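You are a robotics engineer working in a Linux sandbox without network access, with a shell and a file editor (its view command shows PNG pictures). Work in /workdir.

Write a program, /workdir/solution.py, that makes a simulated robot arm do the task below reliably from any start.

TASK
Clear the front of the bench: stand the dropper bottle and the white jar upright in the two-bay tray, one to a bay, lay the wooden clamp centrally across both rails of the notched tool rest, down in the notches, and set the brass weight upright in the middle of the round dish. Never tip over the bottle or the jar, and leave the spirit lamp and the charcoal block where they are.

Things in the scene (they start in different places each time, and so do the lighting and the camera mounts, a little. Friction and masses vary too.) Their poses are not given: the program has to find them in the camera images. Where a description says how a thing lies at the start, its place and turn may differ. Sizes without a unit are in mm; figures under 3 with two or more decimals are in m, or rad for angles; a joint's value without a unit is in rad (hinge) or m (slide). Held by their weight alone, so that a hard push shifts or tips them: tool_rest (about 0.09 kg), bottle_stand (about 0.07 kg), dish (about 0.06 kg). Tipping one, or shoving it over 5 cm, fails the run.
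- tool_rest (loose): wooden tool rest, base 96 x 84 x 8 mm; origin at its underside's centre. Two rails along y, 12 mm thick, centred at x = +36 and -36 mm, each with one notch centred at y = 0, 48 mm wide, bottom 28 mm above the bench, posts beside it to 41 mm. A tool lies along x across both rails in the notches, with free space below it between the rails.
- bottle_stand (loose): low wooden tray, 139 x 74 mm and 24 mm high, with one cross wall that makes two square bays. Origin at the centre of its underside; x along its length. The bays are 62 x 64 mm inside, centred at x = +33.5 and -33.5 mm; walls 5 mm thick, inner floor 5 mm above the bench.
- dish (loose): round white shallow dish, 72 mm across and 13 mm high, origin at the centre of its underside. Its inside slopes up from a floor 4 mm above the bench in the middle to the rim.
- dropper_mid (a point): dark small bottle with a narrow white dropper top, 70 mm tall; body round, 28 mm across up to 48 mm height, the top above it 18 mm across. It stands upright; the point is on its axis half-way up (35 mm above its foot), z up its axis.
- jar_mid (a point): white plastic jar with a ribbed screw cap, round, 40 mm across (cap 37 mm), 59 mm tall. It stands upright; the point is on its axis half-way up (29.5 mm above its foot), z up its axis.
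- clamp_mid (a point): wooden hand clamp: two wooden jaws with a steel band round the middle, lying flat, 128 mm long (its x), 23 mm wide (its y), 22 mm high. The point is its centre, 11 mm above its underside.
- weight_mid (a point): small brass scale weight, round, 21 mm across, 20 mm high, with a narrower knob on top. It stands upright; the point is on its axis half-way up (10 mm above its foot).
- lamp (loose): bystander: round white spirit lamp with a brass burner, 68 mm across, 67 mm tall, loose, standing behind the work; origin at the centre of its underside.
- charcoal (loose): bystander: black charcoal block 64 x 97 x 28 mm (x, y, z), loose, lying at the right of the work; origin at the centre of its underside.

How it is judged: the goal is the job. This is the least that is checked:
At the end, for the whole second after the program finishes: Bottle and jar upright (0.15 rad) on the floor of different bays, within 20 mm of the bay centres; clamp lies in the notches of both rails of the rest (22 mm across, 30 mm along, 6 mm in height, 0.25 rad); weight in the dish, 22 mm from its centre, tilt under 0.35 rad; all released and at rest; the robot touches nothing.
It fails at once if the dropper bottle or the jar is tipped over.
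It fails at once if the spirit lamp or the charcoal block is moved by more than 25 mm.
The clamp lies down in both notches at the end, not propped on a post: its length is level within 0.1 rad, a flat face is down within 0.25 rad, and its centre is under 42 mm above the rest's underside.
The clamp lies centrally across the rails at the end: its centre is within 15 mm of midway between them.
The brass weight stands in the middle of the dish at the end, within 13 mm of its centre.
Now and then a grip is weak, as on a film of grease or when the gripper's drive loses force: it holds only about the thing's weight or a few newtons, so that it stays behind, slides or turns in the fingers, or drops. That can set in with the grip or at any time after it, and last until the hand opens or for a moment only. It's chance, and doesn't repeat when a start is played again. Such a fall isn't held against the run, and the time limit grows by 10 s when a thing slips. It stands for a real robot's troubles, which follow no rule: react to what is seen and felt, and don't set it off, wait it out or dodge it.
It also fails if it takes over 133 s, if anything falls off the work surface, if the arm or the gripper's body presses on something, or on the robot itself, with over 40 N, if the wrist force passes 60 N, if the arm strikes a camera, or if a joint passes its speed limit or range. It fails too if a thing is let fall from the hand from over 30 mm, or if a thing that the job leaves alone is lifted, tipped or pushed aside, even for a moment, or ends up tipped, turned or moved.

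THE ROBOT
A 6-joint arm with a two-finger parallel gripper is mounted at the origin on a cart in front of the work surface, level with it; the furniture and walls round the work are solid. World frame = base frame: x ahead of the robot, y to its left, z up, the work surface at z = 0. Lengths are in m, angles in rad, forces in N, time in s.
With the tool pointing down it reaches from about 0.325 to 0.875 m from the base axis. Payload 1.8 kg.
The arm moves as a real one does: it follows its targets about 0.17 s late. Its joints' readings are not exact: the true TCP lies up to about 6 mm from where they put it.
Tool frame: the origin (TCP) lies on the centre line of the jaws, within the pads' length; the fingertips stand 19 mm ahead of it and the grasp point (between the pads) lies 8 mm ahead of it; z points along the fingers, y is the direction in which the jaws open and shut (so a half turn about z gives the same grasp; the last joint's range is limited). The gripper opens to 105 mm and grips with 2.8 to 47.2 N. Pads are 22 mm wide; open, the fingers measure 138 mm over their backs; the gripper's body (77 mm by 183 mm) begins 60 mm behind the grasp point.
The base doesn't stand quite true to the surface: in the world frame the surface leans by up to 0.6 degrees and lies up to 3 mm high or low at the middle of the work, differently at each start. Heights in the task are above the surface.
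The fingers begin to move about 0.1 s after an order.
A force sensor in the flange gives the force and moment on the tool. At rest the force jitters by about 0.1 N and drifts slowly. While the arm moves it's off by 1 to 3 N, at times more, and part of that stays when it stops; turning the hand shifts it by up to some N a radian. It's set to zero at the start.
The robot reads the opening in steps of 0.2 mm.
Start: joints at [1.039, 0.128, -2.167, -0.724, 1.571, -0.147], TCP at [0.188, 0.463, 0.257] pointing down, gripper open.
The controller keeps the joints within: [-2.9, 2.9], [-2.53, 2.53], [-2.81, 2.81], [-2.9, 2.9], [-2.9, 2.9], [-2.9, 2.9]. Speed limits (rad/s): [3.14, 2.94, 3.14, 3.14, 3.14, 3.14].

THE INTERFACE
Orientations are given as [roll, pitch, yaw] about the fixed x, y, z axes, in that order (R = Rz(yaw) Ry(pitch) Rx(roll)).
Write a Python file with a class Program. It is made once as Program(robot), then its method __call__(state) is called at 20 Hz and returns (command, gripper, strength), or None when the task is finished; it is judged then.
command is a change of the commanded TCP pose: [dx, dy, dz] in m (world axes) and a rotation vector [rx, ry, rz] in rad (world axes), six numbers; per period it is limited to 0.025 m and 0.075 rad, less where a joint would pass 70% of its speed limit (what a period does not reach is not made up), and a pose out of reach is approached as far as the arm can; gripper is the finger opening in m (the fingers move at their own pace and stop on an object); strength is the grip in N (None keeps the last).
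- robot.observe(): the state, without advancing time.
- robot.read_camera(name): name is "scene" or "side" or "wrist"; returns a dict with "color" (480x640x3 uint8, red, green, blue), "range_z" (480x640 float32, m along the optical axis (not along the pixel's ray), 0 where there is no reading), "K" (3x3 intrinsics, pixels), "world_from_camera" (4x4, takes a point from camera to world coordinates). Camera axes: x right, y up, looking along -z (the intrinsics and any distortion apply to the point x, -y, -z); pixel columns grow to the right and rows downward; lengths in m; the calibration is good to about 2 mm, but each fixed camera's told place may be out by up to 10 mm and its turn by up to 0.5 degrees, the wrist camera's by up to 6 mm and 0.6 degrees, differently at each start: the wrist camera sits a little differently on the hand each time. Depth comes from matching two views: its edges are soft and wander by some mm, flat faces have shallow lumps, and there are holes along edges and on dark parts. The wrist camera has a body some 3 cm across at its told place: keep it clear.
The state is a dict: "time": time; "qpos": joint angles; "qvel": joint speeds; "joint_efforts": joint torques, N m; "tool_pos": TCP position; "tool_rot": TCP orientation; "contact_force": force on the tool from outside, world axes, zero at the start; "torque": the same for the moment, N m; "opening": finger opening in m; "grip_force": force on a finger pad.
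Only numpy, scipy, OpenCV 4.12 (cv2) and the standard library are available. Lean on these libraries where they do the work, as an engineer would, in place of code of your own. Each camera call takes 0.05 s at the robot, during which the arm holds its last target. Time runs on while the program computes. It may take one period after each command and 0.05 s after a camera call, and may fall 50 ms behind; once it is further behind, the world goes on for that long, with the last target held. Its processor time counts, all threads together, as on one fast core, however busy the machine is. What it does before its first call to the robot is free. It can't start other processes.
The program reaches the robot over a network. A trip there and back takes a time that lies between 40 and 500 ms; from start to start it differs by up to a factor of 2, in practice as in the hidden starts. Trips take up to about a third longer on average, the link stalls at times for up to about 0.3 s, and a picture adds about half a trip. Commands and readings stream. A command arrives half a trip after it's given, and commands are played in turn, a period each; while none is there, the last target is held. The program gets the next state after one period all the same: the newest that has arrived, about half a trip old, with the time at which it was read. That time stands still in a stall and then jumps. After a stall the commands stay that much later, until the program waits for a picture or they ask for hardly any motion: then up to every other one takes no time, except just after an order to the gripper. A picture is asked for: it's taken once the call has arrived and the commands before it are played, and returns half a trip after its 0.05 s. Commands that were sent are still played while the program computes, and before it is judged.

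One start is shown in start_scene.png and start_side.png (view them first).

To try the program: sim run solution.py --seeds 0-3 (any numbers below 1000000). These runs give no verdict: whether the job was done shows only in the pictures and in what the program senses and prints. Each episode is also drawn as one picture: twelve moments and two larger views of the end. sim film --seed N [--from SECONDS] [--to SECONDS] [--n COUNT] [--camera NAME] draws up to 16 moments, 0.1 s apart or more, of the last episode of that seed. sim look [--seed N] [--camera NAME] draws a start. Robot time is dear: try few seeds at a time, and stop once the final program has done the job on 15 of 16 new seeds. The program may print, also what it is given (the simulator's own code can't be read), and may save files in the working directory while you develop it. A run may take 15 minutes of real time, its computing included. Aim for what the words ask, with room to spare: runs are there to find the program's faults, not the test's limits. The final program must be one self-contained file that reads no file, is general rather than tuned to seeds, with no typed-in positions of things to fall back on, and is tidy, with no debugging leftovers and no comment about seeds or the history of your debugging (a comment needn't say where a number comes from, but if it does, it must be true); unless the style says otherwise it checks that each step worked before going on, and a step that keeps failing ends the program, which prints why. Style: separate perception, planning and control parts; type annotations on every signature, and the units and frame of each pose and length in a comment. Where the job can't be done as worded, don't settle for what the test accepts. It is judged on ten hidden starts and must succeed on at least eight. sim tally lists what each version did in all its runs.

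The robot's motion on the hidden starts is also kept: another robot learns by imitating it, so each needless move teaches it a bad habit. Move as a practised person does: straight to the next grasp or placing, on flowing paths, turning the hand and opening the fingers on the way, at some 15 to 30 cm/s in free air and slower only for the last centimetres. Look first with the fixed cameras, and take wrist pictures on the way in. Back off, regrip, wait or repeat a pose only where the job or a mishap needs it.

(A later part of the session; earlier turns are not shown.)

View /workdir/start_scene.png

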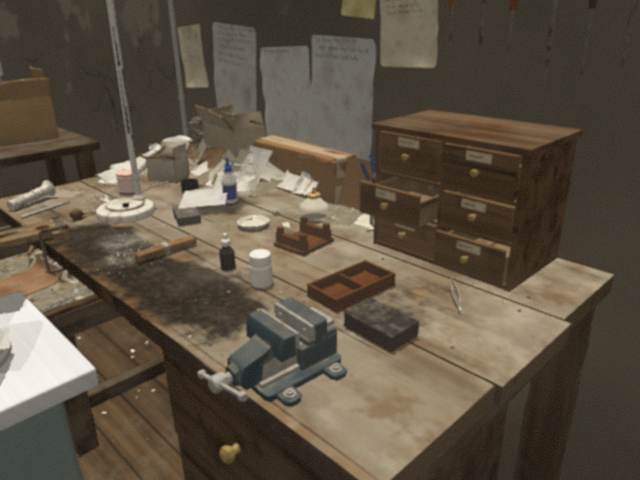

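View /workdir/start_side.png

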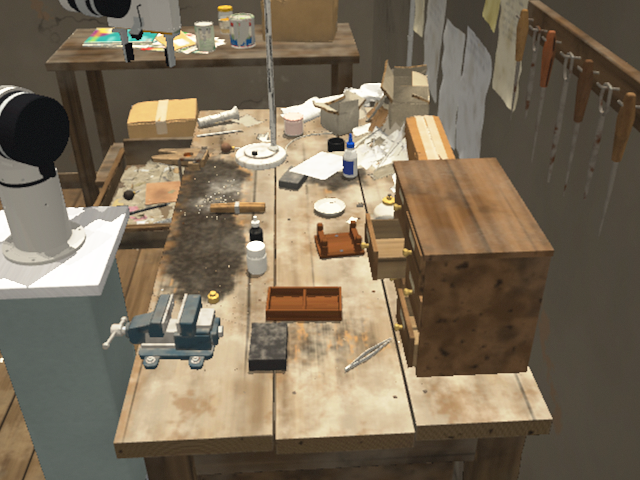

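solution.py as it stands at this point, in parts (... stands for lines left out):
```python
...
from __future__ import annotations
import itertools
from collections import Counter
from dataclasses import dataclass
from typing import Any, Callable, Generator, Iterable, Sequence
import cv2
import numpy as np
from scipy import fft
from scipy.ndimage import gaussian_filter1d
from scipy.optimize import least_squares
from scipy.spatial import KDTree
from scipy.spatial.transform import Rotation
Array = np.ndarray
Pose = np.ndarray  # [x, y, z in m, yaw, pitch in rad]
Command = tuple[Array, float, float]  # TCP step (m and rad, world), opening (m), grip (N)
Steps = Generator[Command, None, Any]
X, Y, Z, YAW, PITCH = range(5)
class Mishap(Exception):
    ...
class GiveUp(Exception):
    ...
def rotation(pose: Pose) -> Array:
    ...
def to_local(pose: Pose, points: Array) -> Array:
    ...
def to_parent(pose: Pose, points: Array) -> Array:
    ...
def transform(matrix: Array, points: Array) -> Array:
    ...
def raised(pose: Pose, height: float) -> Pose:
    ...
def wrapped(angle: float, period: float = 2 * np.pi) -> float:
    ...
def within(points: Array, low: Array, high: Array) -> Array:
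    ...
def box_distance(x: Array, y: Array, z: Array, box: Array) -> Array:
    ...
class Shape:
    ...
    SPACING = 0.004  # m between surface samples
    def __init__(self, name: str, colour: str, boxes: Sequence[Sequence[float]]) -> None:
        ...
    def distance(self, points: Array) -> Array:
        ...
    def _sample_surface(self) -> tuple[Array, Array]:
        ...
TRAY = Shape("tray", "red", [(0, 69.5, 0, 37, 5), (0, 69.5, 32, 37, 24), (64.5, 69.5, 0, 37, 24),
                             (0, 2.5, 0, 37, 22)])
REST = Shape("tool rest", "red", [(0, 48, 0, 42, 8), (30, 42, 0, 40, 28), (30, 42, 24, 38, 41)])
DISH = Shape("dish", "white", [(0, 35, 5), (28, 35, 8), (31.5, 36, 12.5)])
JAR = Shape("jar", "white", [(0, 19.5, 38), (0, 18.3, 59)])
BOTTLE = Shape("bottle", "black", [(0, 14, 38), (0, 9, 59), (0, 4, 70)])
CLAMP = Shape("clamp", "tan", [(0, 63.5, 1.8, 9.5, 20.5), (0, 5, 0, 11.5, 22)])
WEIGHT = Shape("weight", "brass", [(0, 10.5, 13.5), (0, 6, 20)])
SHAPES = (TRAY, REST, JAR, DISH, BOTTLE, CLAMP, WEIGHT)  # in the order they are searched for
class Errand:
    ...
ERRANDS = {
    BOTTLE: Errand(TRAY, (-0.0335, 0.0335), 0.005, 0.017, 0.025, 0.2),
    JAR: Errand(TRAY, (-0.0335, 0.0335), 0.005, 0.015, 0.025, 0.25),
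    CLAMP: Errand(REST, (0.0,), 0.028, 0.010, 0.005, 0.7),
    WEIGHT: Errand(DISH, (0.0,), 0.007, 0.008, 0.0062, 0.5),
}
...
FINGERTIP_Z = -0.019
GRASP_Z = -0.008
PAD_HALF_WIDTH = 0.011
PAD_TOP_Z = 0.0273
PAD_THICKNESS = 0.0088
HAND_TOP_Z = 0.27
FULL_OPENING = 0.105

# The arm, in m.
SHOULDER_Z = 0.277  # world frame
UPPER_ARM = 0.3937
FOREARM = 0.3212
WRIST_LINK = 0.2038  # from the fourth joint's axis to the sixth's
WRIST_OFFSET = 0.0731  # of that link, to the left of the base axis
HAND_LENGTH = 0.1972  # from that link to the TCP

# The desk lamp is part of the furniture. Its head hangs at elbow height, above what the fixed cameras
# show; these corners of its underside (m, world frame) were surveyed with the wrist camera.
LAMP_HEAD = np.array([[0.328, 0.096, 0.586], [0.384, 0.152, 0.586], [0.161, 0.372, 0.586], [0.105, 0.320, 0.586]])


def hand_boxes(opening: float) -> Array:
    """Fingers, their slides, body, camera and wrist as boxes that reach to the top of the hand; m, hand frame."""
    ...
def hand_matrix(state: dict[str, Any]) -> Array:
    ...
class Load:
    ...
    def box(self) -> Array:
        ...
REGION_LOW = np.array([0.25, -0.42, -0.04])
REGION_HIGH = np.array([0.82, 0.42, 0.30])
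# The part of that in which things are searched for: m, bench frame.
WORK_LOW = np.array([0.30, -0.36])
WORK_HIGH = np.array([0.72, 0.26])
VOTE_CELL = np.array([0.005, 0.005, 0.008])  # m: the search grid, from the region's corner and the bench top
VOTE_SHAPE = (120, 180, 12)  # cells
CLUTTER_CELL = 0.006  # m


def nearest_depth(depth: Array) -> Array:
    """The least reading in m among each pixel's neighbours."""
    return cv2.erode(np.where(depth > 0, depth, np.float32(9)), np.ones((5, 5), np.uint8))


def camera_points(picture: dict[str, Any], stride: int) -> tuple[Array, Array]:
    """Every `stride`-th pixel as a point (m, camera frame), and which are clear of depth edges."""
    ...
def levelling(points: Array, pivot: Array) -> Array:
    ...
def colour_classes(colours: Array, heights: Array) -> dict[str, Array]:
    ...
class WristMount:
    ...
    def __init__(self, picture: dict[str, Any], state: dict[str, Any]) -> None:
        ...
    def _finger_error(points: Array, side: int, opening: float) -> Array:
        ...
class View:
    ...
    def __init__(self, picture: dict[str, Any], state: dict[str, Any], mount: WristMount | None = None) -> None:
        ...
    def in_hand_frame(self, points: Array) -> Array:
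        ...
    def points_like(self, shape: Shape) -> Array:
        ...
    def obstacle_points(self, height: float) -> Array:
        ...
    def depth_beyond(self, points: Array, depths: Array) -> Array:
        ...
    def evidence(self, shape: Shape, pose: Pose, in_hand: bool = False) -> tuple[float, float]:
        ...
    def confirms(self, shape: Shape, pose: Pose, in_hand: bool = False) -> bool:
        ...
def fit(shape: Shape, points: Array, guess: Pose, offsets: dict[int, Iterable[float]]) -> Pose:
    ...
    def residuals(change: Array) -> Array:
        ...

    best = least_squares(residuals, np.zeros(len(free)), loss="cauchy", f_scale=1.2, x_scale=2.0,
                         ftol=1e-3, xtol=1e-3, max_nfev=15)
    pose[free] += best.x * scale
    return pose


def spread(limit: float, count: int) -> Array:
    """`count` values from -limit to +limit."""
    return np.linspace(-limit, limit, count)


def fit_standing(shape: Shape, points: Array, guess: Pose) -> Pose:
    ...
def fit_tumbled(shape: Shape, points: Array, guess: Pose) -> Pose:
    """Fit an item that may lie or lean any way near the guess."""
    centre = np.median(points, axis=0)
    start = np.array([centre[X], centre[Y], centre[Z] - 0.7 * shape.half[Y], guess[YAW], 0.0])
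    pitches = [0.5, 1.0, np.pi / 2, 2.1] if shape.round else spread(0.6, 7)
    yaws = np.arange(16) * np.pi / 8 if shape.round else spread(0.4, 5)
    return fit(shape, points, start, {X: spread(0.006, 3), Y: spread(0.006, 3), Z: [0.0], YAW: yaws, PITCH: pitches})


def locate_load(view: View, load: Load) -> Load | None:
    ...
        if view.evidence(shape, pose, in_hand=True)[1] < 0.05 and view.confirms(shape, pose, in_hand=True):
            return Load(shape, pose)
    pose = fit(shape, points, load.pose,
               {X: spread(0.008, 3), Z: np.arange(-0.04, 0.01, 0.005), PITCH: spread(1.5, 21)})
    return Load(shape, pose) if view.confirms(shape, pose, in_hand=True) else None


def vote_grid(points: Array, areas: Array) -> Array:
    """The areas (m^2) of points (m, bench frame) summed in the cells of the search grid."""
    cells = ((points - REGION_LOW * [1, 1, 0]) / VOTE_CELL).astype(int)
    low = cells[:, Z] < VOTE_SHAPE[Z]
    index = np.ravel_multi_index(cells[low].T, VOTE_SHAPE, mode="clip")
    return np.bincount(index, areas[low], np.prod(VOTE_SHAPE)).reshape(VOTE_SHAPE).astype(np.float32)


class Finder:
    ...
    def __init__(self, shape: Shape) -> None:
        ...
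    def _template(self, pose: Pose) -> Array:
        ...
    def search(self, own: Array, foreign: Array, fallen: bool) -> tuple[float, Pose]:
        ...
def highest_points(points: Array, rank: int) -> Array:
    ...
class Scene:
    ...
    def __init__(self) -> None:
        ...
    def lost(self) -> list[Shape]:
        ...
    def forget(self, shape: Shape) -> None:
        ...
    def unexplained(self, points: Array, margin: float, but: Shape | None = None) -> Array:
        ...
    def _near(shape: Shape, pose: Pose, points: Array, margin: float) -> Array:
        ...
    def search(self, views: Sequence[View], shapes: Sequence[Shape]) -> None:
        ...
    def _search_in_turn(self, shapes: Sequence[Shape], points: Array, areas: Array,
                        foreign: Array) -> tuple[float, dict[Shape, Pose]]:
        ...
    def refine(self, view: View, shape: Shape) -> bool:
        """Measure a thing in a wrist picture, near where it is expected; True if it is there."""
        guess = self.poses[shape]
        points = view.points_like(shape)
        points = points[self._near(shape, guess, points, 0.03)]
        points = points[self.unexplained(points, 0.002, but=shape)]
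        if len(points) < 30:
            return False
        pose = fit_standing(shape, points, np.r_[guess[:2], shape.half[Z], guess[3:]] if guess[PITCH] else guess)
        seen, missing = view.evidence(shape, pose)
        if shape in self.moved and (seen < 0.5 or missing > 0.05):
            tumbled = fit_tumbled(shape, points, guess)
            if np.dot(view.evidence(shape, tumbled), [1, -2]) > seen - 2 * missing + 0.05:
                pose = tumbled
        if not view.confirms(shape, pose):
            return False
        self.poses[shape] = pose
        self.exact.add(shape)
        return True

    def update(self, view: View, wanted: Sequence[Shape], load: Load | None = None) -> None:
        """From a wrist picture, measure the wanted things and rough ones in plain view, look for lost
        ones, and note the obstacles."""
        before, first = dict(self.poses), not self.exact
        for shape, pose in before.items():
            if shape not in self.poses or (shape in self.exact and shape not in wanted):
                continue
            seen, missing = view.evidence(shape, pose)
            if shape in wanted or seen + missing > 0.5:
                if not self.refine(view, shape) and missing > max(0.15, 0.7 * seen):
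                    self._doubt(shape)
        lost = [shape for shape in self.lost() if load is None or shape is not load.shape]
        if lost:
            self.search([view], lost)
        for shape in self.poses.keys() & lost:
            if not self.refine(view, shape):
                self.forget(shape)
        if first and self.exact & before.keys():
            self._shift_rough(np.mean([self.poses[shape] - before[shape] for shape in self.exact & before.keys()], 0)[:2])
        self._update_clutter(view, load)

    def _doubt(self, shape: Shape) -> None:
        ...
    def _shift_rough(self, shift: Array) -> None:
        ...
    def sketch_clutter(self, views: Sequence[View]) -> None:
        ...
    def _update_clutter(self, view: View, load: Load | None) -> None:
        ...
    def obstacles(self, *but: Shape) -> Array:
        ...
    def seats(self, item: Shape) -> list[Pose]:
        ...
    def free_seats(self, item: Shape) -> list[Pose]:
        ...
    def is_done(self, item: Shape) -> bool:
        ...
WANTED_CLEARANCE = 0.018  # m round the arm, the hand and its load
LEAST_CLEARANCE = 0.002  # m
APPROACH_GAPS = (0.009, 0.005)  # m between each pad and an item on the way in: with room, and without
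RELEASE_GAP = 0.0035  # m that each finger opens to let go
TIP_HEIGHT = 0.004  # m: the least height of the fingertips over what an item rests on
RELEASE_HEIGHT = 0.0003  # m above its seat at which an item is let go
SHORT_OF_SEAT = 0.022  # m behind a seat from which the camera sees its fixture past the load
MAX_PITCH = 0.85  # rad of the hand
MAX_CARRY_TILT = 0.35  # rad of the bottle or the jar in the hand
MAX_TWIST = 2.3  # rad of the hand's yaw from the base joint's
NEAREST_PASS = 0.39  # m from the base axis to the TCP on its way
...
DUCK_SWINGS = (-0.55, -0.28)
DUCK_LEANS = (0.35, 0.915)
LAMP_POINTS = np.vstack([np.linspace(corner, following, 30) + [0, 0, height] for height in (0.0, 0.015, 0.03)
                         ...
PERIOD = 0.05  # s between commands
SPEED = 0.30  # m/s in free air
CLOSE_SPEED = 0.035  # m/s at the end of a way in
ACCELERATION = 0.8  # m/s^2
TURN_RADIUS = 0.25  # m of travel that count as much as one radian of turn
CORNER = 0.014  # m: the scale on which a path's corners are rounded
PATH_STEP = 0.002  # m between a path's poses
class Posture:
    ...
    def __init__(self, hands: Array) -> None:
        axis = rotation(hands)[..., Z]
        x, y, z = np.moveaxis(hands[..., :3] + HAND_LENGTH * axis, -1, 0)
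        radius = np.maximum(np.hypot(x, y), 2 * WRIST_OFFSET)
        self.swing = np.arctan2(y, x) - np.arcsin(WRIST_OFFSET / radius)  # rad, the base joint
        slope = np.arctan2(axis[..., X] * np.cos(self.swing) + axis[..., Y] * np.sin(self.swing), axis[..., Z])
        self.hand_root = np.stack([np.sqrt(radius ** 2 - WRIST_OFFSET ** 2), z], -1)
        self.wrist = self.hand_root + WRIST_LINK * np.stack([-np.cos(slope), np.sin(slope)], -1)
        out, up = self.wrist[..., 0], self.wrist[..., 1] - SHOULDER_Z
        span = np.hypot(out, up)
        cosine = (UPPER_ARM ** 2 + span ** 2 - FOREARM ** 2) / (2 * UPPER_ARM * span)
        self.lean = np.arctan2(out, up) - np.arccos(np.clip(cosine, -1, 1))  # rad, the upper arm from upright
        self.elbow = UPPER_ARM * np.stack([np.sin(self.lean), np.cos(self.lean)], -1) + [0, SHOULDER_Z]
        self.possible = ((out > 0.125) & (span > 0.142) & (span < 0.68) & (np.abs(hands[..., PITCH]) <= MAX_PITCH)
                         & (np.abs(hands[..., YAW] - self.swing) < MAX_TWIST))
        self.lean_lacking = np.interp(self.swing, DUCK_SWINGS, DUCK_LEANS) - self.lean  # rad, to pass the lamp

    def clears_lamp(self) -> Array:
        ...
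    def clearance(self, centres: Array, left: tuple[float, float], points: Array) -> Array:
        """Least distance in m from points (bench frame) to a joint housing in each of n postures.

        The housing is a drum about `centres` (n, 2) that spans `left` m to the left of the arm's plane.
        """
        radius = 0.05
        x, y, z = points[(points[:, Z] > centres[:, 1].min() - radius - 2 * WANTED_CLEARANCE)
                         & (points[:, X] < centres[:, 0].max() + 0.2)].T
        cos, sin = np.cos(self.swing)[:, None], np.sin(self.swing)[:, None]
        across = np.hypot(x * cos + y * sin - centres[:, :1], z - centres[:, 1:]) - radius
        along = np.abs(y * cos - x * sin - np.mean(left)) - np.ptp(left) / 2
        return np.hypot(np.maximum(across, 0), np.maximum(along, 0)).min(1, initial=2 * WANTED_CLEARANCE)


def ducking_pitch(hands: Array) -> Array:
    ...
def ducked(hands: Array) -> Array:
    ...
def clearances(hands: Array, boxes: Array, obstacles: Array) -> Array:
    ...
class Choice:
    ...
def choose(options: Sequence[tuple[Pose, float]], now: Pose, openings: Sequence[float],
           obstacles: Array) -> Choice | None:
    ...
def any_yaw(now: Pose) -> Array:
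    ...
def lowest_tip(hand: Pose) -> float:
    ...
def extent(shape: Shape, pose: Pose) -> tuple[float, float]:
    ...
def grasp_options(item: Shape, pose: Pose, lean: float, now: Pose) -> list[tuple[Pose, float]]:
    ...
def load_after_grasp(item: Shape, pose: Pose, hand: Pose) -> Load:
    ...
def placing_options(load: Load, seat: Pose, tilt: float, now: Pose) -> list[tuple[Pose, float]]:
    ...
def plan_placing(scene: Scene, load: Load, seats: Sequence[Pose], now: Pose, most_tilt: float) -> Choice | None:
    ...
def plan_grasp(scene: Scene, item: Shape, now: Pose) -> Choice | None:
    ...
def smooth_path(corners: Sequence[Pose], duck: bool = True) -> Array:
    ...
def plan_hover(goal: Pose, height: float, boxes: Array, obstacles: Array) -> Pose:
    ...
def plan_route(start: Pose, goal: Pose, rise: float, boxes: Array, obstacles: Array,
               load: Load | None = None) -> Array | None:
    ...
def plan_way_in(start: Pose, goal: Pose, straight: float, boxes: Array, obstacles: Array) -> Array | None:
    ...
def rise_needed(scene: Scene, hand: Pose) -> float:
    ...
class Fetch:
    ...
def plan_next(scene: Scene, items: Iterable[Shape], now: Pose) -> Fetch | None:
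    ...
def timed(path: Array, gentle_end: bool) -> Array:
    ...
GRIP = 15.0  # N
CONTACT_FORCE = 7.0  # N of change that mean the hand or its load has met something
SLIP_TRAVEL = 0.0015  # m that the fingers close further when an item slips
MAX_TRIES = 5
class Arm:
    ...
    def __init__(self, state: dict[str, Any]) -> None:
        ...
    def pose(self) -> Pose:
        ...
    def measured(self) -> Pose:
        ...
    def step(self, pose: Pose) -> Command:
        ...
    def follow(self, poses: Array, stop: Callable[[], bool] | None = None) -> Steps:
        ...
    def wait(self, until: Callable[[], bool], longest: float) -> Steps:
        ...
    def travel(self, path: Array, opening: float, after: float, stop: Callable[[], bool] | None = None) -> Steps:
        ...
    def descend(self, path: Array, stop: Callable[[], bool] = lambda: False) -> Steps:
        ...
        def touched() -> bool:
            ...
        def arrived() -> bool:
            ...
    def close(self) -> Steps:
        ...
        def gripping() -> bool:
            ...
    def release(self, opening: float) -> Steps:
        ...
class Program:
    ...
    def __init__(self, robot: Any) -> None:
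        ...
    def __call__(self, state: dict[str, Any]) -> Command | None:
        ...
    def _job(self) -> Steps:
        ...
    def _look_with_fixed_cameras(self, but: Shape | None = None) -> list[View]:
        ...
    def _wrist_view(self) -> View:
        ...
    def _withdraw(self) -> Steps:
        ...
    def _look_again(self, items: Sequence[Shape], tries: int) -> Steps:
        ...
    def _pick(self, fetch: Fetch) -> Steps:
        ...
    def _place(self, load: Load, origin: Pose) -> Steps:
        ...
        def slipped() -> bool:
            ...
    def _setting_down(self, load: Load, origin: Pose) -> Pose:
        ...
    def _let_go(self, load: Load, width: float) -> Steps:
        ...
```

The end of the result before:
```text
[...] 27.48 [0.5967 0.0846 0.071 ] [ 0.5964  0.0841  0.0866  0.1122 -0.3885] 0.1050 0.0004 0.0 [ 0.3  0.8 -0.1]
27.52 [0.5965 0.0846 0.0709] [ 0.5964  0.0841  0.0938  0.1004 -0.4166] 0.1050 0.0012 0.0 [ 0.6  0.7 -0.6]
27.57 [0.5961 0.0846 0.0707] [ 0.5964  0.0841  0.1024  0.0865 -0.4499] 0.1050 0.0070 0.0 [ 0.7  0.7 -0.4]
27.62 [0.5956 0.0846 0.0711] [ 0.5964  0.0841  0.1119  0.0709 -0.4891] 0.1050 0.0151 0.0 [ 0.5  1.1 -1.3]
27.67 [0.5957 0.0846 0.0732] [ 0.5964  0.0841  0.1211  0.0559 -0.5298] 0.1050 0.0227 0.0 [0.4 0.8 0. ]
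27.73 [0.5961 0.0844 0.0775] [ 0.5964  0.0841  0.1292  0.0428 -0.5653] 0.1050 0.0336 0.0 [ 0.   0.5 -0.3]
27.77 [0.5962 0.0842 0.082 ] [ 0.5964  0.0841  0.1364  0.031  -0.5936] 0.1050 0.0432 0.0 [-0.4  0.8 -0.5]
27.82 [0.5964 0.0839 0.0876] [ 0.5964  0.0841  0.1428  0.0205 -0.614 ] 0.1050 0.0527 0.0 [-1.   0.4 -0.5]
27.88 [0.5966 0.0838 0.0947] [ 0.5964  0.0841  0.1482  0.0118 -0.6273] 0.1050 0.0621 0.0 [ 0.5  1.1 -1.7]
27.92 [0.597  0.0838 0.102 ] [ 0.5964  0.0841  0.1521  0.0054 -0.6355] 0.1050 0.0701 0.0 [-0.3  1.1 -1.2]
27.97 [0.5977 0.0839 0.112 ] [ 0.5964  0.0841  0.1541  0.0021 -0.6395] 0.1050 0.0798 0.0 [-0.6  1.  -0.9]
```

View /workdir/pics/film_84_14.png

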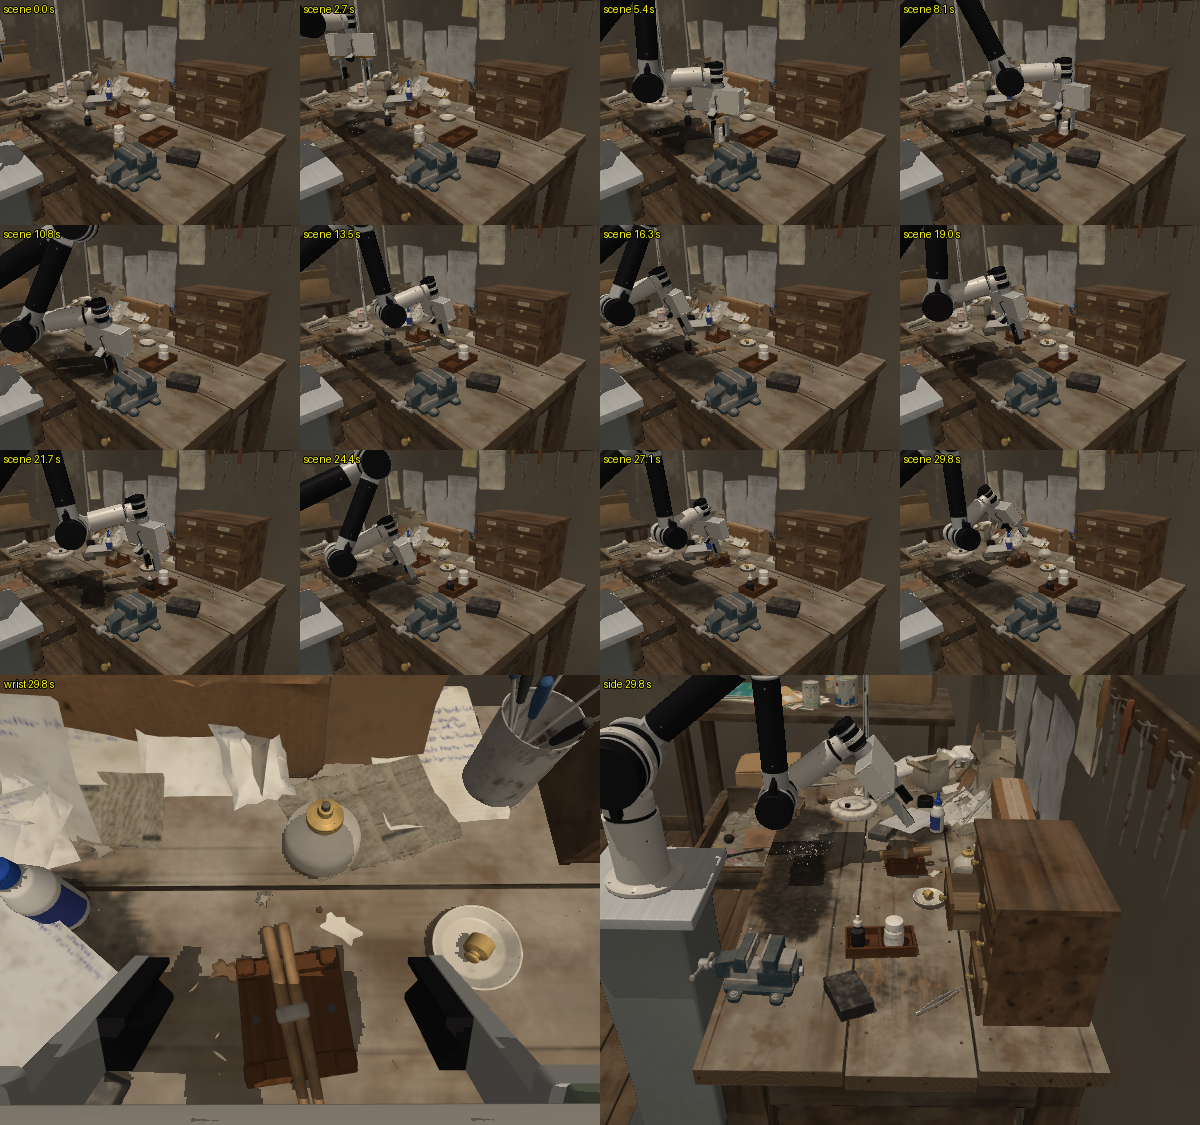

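```bash
cd /workdir; export OMP_NUM_THREADS=1 OPENBLAS_NUM_THREADS=1; cat > b1.py <<'E'
import pickle,numpy as np,cv2,solution as S
np.set_printoptions(precision=4,suppress=True,linewidth=200)
ims=[]
for f,ks in (('r16237744',(6,7,8,17)),):
  L=pickle.load(open(f'runs/{f}.pkl','rb'))
  m=S.WristMount(L['pics'][0][1],L['pics'][0][2]);sc=dict(L['scenes'])
  for k in ks:
    n,c,s=L['pics'][k];v=S.View(c,s,m)
    p={6:sc[7].get('weight',[0.3898,-0.1855,0.0097]),7:v.hand[:3,3]+[0,0,-.018]}.get(k,L['final']['weight'])
    x,y,z=S.transform(np.linalg.inv(v.camera),np.array([p[:3]],float)).T;K=v.intrinsics
    u=int(K[0,2]+K[0,0]*x[0]/-z[0]);w=int(K[1,2]-K[1,1]*y[0]/-z[0])
    d=c['range_z'][w-60:w+60,u-60:u+60];dd=cv2.applyColorMap(np.clip((d+z[0]+.025)/.05*255,0,255).astype('u1'),cv2.COLORMAP_TURBO)
    ims.append(cv2.resize(np.vstack([c['color'][w-60:w+60,u-60:u+60,::-1],dd]),None,fx=3.5,fy=3.5))
cv2.imwrite('t.png',np.hstack(ims))
E
python3 b1.py
```

View /workdir/t.png

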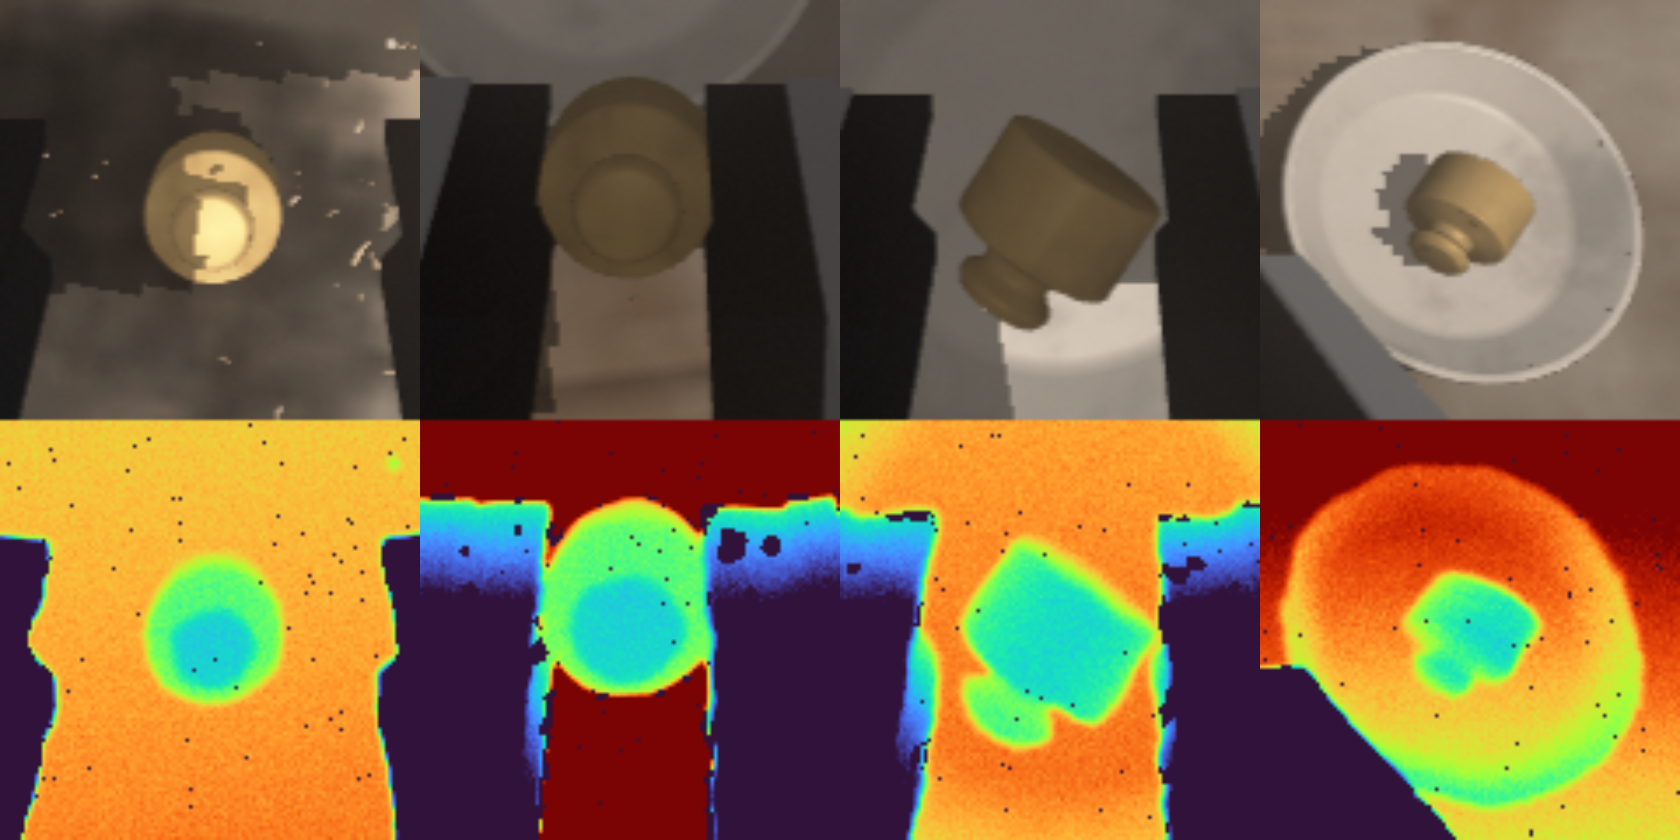

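```bash
cd /workdir; export OMP_NUM_THREADS=1 OPENBLAS_NUM_THREADS=1; cat > b2.py <<'E'
import pickle,numpy as np,cv2,solution as S,glob,re,time
np.set_printoptions(precision=3,suppress=True,linewidth=200)
N={s.name:s for s in S.SHAPES}
def mis(sh,p,pts): return np.minimum(np.abs(sh.distance(S.to_local(p,pts))),.003).mean()*1000
out=[]
for f in sorted(glob.glob('runs/*.pkl'))+sorted(glob.glob('old/*.pkl'))[-9:]:
  L=pickle.load(open(f,'rb'));m=S.WristMount(L['pics'][0][1],L['pics'][0][2]);k=None
  for l in L['ev']:
    a=re.match(r'[\d.]+ pic (\d+)',l)
    if a:k=int(a[1]);v=None
    a=re.match(r'\s+refine (jar|bottle|clamp|weight) (\w+) \[(.*?)\]',l)
    if a:
      if v is None: v=S.View(L['pics'][k][1],L['pics'][k][2],m)
      sh=N[a[1]];g=np.array(a[3].split(),float);pts=v.points_like(sh);pts=pts[S.Scene._near(sh,g,pts,0.006)]
      if len(pts)<30: continue
      t=time.process_time();tu=S.fit_tumbled(sh,pts,g);t=time.process_time()-t
      out.append((sh.name,mis(sh,g,pts),mis(sh,tu,pts),f,k,len(pts),tu[4],t,a[2]))
for o in sorted(out): print('%-7s %.2f %.2f %s %d n%d p%.2f %.3fs %s'%o)
E
python3 b2.py | awk '{print}' > b2.txt; for n in weight jar bottle clamp; do grep ^$n b2.txt | head -2; grep ^$n b2.txt | tail -8; done
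```

```text
weight  0.46 1.02 old/r15491544.pkl 11 n515 p2.26 0.008s True
weight  0.47 0.99 old/r15439298.pkl 8 n568 p2.28 0.008s True
weight  0.55 0.95 runs/r16182603.pkl 16 n328 p2.25 0.007s True
weight  0.55 1.01 runs/r16237744.pkl 3 n178 p2.33 0.007s True
weight  0.57 0.96 old/r15478230.pkl 12 n305 p2.29 0.010s True
weight  0.57 0.96 old/r15703724.pkl 3 n249 p2.31 0.007s True
weight  0.59 0.95 runs/r16182603.pkl 3 n239 p2.34 0.010s True
weight  0.63 1.03 old/r15790259.pkl 3 n178 p2.36 0.008s True
weight  0.64 1.09 old/r15467811.pkl 3 n280 p2.27 0.008s True
weight  1.09 0.91 runs/r16237744.pkl 8 n518 p1.49 0.006s True
jar     0.43 1.74 runs/r16237744.pkl 5 n3216 p1.50 0.013s True
jar     0.43 1.82 old/r15790259.pkl 5 n3246 p1.44 0.013s True
jar     0.59 1.58 runs/r16182603.pkl 7 n1406 p1.52 0.010s True
jar     0.59 1.59 old/r15505831.pkl 9 n1456 p1.51 0.006s True
jar     0.61 1.54 old/r15491544.pkl 6 n1361 p1.52 0.011s True
jar     0.62 1.58 old/r15703724.pkl 3 n1259 p1.51 0.007s True
jar     0.62 1.54 runs/r16182603.pkl 3 n1248 p1.50 0.009s True
jar     0.63 1.54 runs/r16095882.pkl 3 n1302 p1.52 0.011s True
jar     2.33 0.57 old/r15620175.pkl 4 n252 p-0.05 0.012s False
jar     2.44 1.29 old/r15703724.pkl 4 n843 p1.50 0.010s False
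bottle  0.56 0.57 old/r15478230.pkl 5 n1290 p-0.01 0.014s True
bottle  0.59 0.58 runs/r16237744.pkl 11 n1304 p0.00 0.014s True
bottle  0.77 0.75 old/r15505831.pkl 12 n588 p0.02 0.011s True
bottle  0.78 0.77 old/r15703724.pkl 10 n605 p0.02 0.013s True
bottle  0.78 0.75 old/r15439298.pkl 3 n554 p0.02 0.014s True
bottle  0.79 0.79 runs/r16095882.pkl 9 n573 p-0.00 0.010s True
bottle  0.81 0.79 runs/r16182603.pkl 14 n603 p0.02 0.011s True
bottle  0.83 0.83 old/r15467811.pkl 6 n574 p0.00 0.011s True
bottle  1.82 1.72 old/r15703724.pkl 23 n1264 p1.45 0.014s True
bottle  1.99 1.63 old/r15703724.pkl 11 n451 p1.10 0.016s True
clamp   0.59 0.64 runs/r16182603.pkl 28 n2730 p-0.00 0.011s True
clamp   0.59 0.65 old/r15478230.pkl 11 n1826 p-0.00 0.012s True
clamp   0.68 0.67 old/r15703724.pkl 10 n1531 p-0.01 0.010s True
clamp   0.69 0.55 old/r15703724.pkl 21 n1344 p-0.03 0.012s True
clamp   0.69 0.69 runs/r16237744.pkl 17 n793 p-0.01 0.012s True
clamp   0.69 0.78 runs/r16095882.pkl 5 n1351 p0.00 0.009s True
clamp   0.70 0.68 runs/r16182603.pkl 14 n1459 p-0.01 0.010s True
clamp   0.72 0.71 old/r15491544.pkl 3 n1257 p-0.00 0.006s True
clamp   0.73 0.72 old/r15467811.pkl 3 n1678 p0.00 0.009s True
clamp   1.82 0.64 runs/r16237744.pkl 14 n1404 p-0.01 0.012s False
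```

```bash
cd /workdir; export OMP_NUM_THREADS=1 OPENBLAS_NUM_THREADS=1; cat > b3.py <<'E'
import pickle,numpy as np,cv2,solution as S,time
np.set_printoptions(precision=4,suppress=True,linewidth=200)
def mis(sh,p,pts): return np.minimum(np.abs(sh.distance(S.to_local(p,pts))),.003).mean()*1000
L=pickle.load(open('runs/r16237744.pkl','rb'));m=S.WristMount(L['pics'][0][1],L['pics'][0][2]);sh=S.WEIGHT
im=np.full((600,1800,3),255,'u1')
for j,(k,g) in enumerate(((8,L['final']['weight']),(17,L['final']['weight']),(6,np.array([0.3898,-0.1855,0.0097,0,0])))):
  v=S.View(L['pics'][k][1],L['pics'][k][2],m);pts=v.points_like(sh);pts=pts[S.Scene._near(sh,g,pts,0.03)]
  st=S.fit_standing(sh,pts,g);tu=S.fit_tumbled(sh,pts,g);print(len(pts),st,mis(sh,st,pts),tu,mis(sh,tu,pts),np.median(pts,0))
  r=[]
  for y in np.arange(8)*np.pi/4:
    p=S.fit(sh,pts,np.r_[st[:3],y,1.57 if k!=6 else 0],{0:S.spread(.003,3),1:S.spread(.003,3),2:[0],3:S.spread(.3,3),4:[0]});r.append((mis(sh,p,pts),p))
  for a in sorted(r,key=lambda a:a[0])[:4]:print('  %.2f'%a[0],a[1])
  p=min(r,key=lambda a:a[0])[1];q=S.to_local(p,pts)
  for x,z in zip(np.hypot(q[:,0],q[:,1]),q[:,2]): cv2.circle(im,(int(j*600+50+x*20000),int(300-z*20000)),2,(0,0,0),-1)
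  for x,z in zip(np.hypot(*sh.samples[:,:2].T),sh.samples[:,2]): cv2.circle(im,(int(j*600+50+x*20000),int(300-z*20000)),3,(0,0,255),-1)
cv2.imwrite('t.png',im)
E
python3 b3.py
```

View /workdir/t.png

```text
518 [ 0.6506 -0.0652  0.0177 -0.123   0.    ] 1.088122289485841 [ 0.6525 -0.0644  0.017   0.2703  1.4933] 0.9055044994652149 [ 0.6518 -0.0645  0.0245]
  0.45 [ 0.6479 -0.0636  0.0166  2.4383  1.5675]
  0.45 [ 0.6479 -0.0636  0.0166  2.4385  1.5674]
  0.85 [ 0.6515 -0.0671  0.0168  5.3796  1.5417]
  0.87 [ 0.6507 -0.0625  0.017   1.4566  1.5216]
177 [ 0.6507 -0.0638  0.0174 -0.123   0.    ] 1.0813249710019575 [ 0.649  -0.063   0.0165  2.4909  1.5479] 0.5614276060861206 [ 0.6488 -0.0617  0.0242]
  0.56 [ 0.6489 -0.063   0.0165  2.5002  1.5467]
  0.56 [ 0.649  -0.063   0.0165  2.4921  1.548 ]
  0.56 [ 0.649  -0.063   0.0165  2.4915  1.5479]
  0.92 [ 0.6533 -0.0641  0.0167  0.2315  1.5218]
328 [ 0.3898 -0.1855  0.0097  0.      0.    ] 0.5002838852123626 [ 0.3904 -0.185   0.0068  0.689   2.3119] 0.8978751493997431 [ 0.3921 -0.1852  0.0135]
  0.50 [ 0.3898 -0.1855  0.0097  4.7124  0.0036]
  0.50 [ 0.3898 -0.1855  0.0097  1.8708 -0.0014]
  0.50 [ 0.3898 -0.1855  0.0097  2.0562  0.0001]
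  0.50 [ 0.3898 -0.1855  0.0097  3.6214  0.0153]
```

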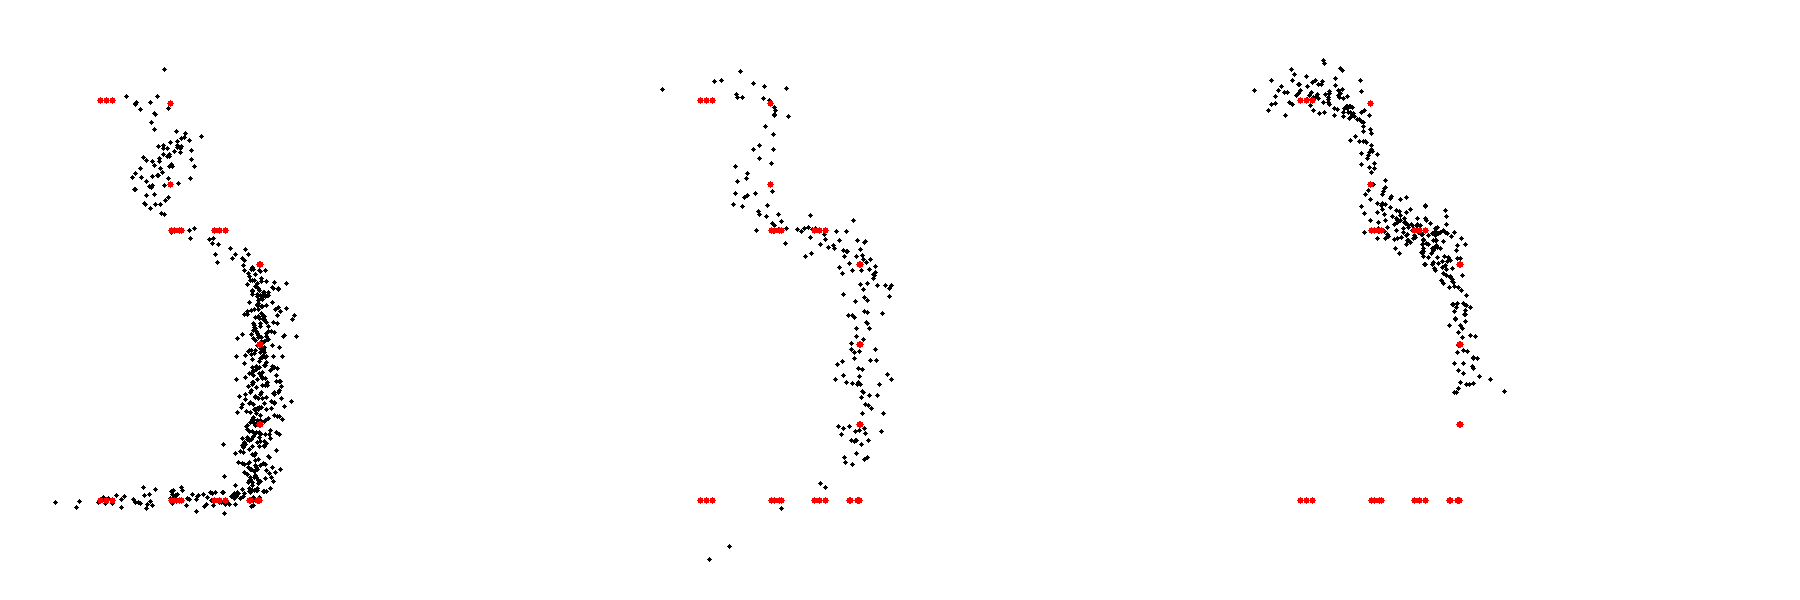

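```bash
cd /workdir; export OMP_NUM_THREADS=1 OPENBLAS_NUM_THREADS=1; cp solution.py sol15.py; cat > p16.py <<'E'
from ed import *
rep('''CLUTTER_CELL = 0.006  # m
''','''CLUTTER_CELL = 0.006  # m
GOOD_FIT = 0.00085  # m of misfit that the depth noise explains
BETTER_FIT = 0.00025  # m of misfit that an unexpected pose must save to be believed
''')
rep('''def spread(limit''','''def misfit(shape: Shape, pose: Pose, points: Array) -> float:
    """The points' mean distance in m from the surface, with stray points capped."""
    return float(np.minimum(np.abs(shape.distance(to_local(pose, points))), 0.003).mean())


def spread(limit''')
between('''    centre = np.median(points, axis=0)''','''def vote_grid''','''    centre = np.median(points, axis=0) - [0, 0, 0.7 * shape.half[Y]]
    offsets = {X: spread(0.4 * shape.half[Y], 3), Y: spread(0.4 * shape.half[Y], 3), Z: [0.0], YAW: spread(0.4, 3),
               PITCH: [0.5, 1.0, np.pi / 2, 2.1] if shape.round else spread(0.6, 7)}
    yaws = np.arange(6) * np.pi / 3 if shape.round else [guess[YAW]]
    fits = [fit(shape, points, np.r_[centre, yaw, 0], offsets) for yaw in yaws]
    return min(fits, key=lambda pose: misfit(shape, pose, points))


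def locate_load(view: View, load: Load) -> Load | None:
    """The item as it now sits between the fingers, or None if it is not there."""
    shape = load.shape
    points = view.in_hand_frame(view.points_like(shape))
    points = points[(np.abs(points[:, Y]) < shape.half[Y] + 0.002)
                    & (np.linalg.norm(points, axis=1) < 2 * shape.half.max() + 0.02)]
    if len(points) < 30:
        return None
    pose = fit(shape, points, load.pose, {X: [0.0], Z: spread(0.004, 5)})
    if misfit(shape, pose, points) > GOOD_FIT:
        turned = fit(shape, points, load.pose,
                     {X: spread(0.008, 3), Z: np.arange(-0.04, 0.01, 0.005), PITCH: spread(1.5, 21)})
        if misfit(shape, turned, points) < misfit(shape, pose, points) - BETTER_FIT:
            pose = turned
    return Load(shape, pose) if view.confirms(shape, pose, in_hand=True) else None


''')
between('''        seen, missing = view.evidence(shape, pose)
        if shape in self.moved and (seen''','''        if not view.confirms(shape, pose):''','''        if shape in self.moved and misfit(shape, pose, points) > GOOD_FIT:
            tumbled = fit_tumbled(shape, points, guess)
            if misfit(shape, tumbled, points) < misfit(shape, pose, points) - BETTER_FIT:
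                pose = tumbled
''')
rep('''        self.possible = ((out > 0.125) & (span > 0.142) & (span < 0.68) & (np.abs(hands[..., PITCH]) <= MAX_PITCH)
                         & (np.abs(hands[..., YAW] - self.swing) < MAX_TWIST))''',
'''        self.possible = ((out > 0.125) & (span > 0.142) & (span < 0.68) & (np.abs(hands[..., PITCH]) <= MAX_PITCH)
                         & (np.abs(hands[..., YAW] - self.swing) < MAX_TWIST)
                         & (self.wrist[..., 1] > HOUSING_RADIUS + WANTED_CLEARANCE))''')
rep('''HAND_LENGTH = 0.1972  # from that link to the TCP
''','''HAND_LENGTH = 0.1972  # from that link to the TCP
HOUSING_RADIUS = 0.05  # of the elbow and the wrist joints
''')
rep('''        radius = 0.05
        x, y, z = points[(points[:, Z] > centres[:, 1].min() - radius - 2''','''        x, y, z = points[(points[:, Z] > centres[:, 1].min() - HOUSING_RADIUS - 2''')
rep('''z - centres[:, 1:]) - radius''','''z - centres[:, 1:]) - HOUSING_RADIUS''')
save()
E
cat ed.py; python3 p16.py; cat > b4.py <<'E'
import pickle,numpy as np,cv2,solution as S,glob,re,time
np.set_printoptions(precision=4,suppress=True,linewidth=200)
N={s.name:s for s in S.SHAPES}
om=S.misfit;ms=[]
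def mm(*a): r=om(*a);ms.append(r*1000);return r
S.misfit=mm
for f in sorted(glob.glob('runs/*.pkl'))+sorted(glob.glob('old/*.pkl'))[-11:]:
  L=pickle.load(open(f,'rb'));m=S.WristMount(L['pics'][0][1],L['pics'][0][2]);k=None
  for l in L['ev']:
    a=re.match(r'[\d.]+ pic (\d+)',l)
    if a:k=int(a[1]);v=None
    a=re.match(r'\s+load (jar|bottle|clamp|weight) \[(.*?)\] (.*)',l)
    if a:
      v=S.View(L['pics'][k][1],L['pics'][k][2],m);g=np.array(a[2].split(),float);ms.clear()
      r=S.locate_load(v,S.Load(N[a[1]],g));print(a[1],np.round(ms,2),None if r is None else r.pose-g,a[3][:4],f,k)
E
python3 b4.py | sort
```

```text
s=open('solution.py').read()
def rep(a,b):
    global s
    assert s.count(a)==1,(s.count(a),a)
    s=s.replace(a,b)
def between(a,b,new):
    global s
    i=s.index(a);j=s.index(b,i);s=s[:i]+new+s[j:]
def save(): open('solution.py','w').write(s)
bottle [0.63] [-0.  0.  0.  0.  0.] (arr runs/r16095882.pkl 10
bottle [0.63] [-0.0007  0.     -0.      0.      0.    ] (arr old/r15478230.pkl 4
bottle [0.63] [-0.0008  0.      0.0007  0.      0.    ] (arr old/r15437594.pkl 7
bottle [0.67] [-0.001  0.    -0.     0.     0.   ] (arr old/r15491544.pkl 4
bottle [0.68] [-0.0003  0.     -0.0002  0.      0.    ] (arr old/r15425668.pkl 4
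bottle [0.7] [-0.001   0.      0.0003  0.      0.    ] (arr old/r15439298.pkl 4
bottle [1.1 1.1 1.1] [-0.0009  0.      0.0006  0.      0.    ] (arr runs/r16182603.pkl 20
bottle [1.17 1.17 1.17] [-0.0008  0.      0.0001  0.      0.    ] (arr old/r15505831.pkl 13
bottle [1.31 1.3  1.31] [-0.0002  0.     -0.0001  0.      0.    ] (arr runs/r16237744.pkl 10
bottle [1.33 1.33 1.33] [0.0005 0.     0.     0.     0.    ] (arr old/r15467811.pkl 7
bottle [1.86 1.89 1.86] [-0.001   0.      0.0003  0.      0.    ] (arr old/r15430400.pkl 10
bottle [1.87 1.87 1.87] [-0.0001  0.      0.      0.      0.    ] (arr old/r15790259.pkl 10
clamp [0.61] [-0.0005  0.      0.      0.      0.    ] (arr old/r15425668.pkl 13
clamp [0.63] [ 0.0015  0.     -0.0003  0.      0.    ] (arr old/r15790259.pkl 13
clamp [0.65] [ 0.0016  0.     -0.0005  0.      0.    ] (arr runs/r16237744.pkl 13
clamp [0.65] [-0.0044  0.      0.0011  0.      0.    ] (arr old/r15437594.pkl 13
clamp [0.66] [-0.001   0.      0.0002  0.      0.    ] (arr old/r15491544.pkl 13
clamp [0.68] [-0.0007  0.      0.0002  0.      0.    ] (arr old/r15478230.pkl 10
clamp [0.6] [-0.0005  0.     -0.0003  0.      0.    ] (arr old/r15505831.pkl 4
clamp [0.74] [-0.0027  0.      0.0008  0.      0.    ] (arr old/r15430400.pkl 13
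clamp [0.78] [ 0.0007  0.     -0.0003  0.      0.    ] (arr runs/r16095882.pkl 18
clamp [0.86 0.81 0.86] [ 0.0002  0.     -0.0002  0.      0.    ] (arr old/r15467811.pkl 10
clamp [0.98 0.98 0.98] [0.0004 0.     0.0003 0.     0.    ] (arr runs/r16182603.pkl 27
clamp [1.82 1.88 1.82] [0.0157 0.     0.     0.     0.    ] (arr old/r15703724.pkl 20
clamp [2.07 1.68 2.07] [ 0.0135  0.     -0.0063  0.      0.0551] (arr old/r15439298.pkl 10
jar [0.46] [ 0.0001  0.     -0.      0.      0.    ] (arr old/r15620175.pkl 8
jar [0.46] [-0.0007  0.      0.0002  0.      0.    ] (arr old/r15478230.pkl 7
jar [0.48] [ 0.0002  0.     -0.0001  0.      0.    ] (arr old/r15620175.pkl 14
jar [0.48] [-0.0005  0.      0.0001  0.      0.    ] (arr runs/r16237744.pkl 4
jar [0.49] [ 0.0001  0.     -0.0001  0.      0.    ] (arr old/r15620175.pkl 17
jar [0.49] [-0.0004  0.     -0.      0.      0.    ] (arr old/r15790259.pkl 4
jar [0.51] [-0.0008  0.      0.0004  0.      0.    ] (arr old/r15505831.pkl 10
jar [0.53] [-0.0014  0.      0.0001  0.      0.    ] (arr old/r15430400.pkl 4
jar [0.54] [-0.0011  0.      0.0008  0.      0.    ] (arr old/r15439298.pkl 13
jar [0.55] [-0.0002  0.     -0.0002  0.      0.    ] (arr old/r15467811.pkl 4
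jar [0.55] [-0.0005  0.      0.0003  0.      0.    ] (arr runs/r16182603.pkl 8
jar [0.55] [-0.0006  0.      0.0006  0.      0.    ] (arr old/r15703724.pkl 8
jar [0.57] [-0.0003  0.      0.001   0.      0.    ] (arr old/r15491544.pkl 7
jar [0.57] [-0.0007  0.      0.0002  0.      0.    ] (arr runs/r16095882.pkl 15
jar [0.58] [-0.0006  0.      0.0002  0.      0.    ] (arr old/r15425668.pkl 10
jar [0.5] [-0.0003  0.     -0.      0.      0.    ] (arr old/r15620175.pkl 11
jar [0.68] [-0.0004  0.      0.0006  0.      0.    ] (arr old/r15437594.pkl 10
weight [0.48] [-0.0002  0.      0.0006  0.      0.    ] (arr runs/r16237744.pkl 7
weight [0.51] [-0.0001  0.      0.0004  0.      0.    ] (arr old/r15790259.pkl 7
weight [0.52] [-0.0005  0.      0.0003  0.      0.    ] (arr old/r15467811.pkl 13
weight [0.52] [-0.0014  0.      0.0007  0.      0.    ] (arr old/r15439298.pkl 7
weight [0.53] [-0.0005  0.      0.0002  0.      0.    ] (arr old/r15505831.pkl 7
weight [0.53] [-0.0008  0.      0.0004  0.      0.    ] (arr old/r15425668.pkl 7
weight [0.53] [-0.0012  0.      0.0005  0.      0.    ] (arr runs/r16182603.pkl 17
weight [0.56] [-0.0011  0.      0.0004  0.      0.    ] (arr old/r15430400.pkl 7
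weight [0.57] [-0.0007  0.      0.0003  0.      0.    ] (arr old/r15478230.pkl 13
weight [0.58] [-0.0008  0.      0.0005  0.      0.    ] (arr old/r15491544.pkl 10
weight [0.5] [-0.  0. -0.  0.  0.] (arr old/r15437594.pkl 4
weight [0.5] [-0.0002  0.      0.0007  0.      0.    ] (arr runs/r16095882.pkl 25
weight [0.73] [-0.0023  0.     -0.0018  0.      0.    ] (arr old/r15703724.pkl 13
```

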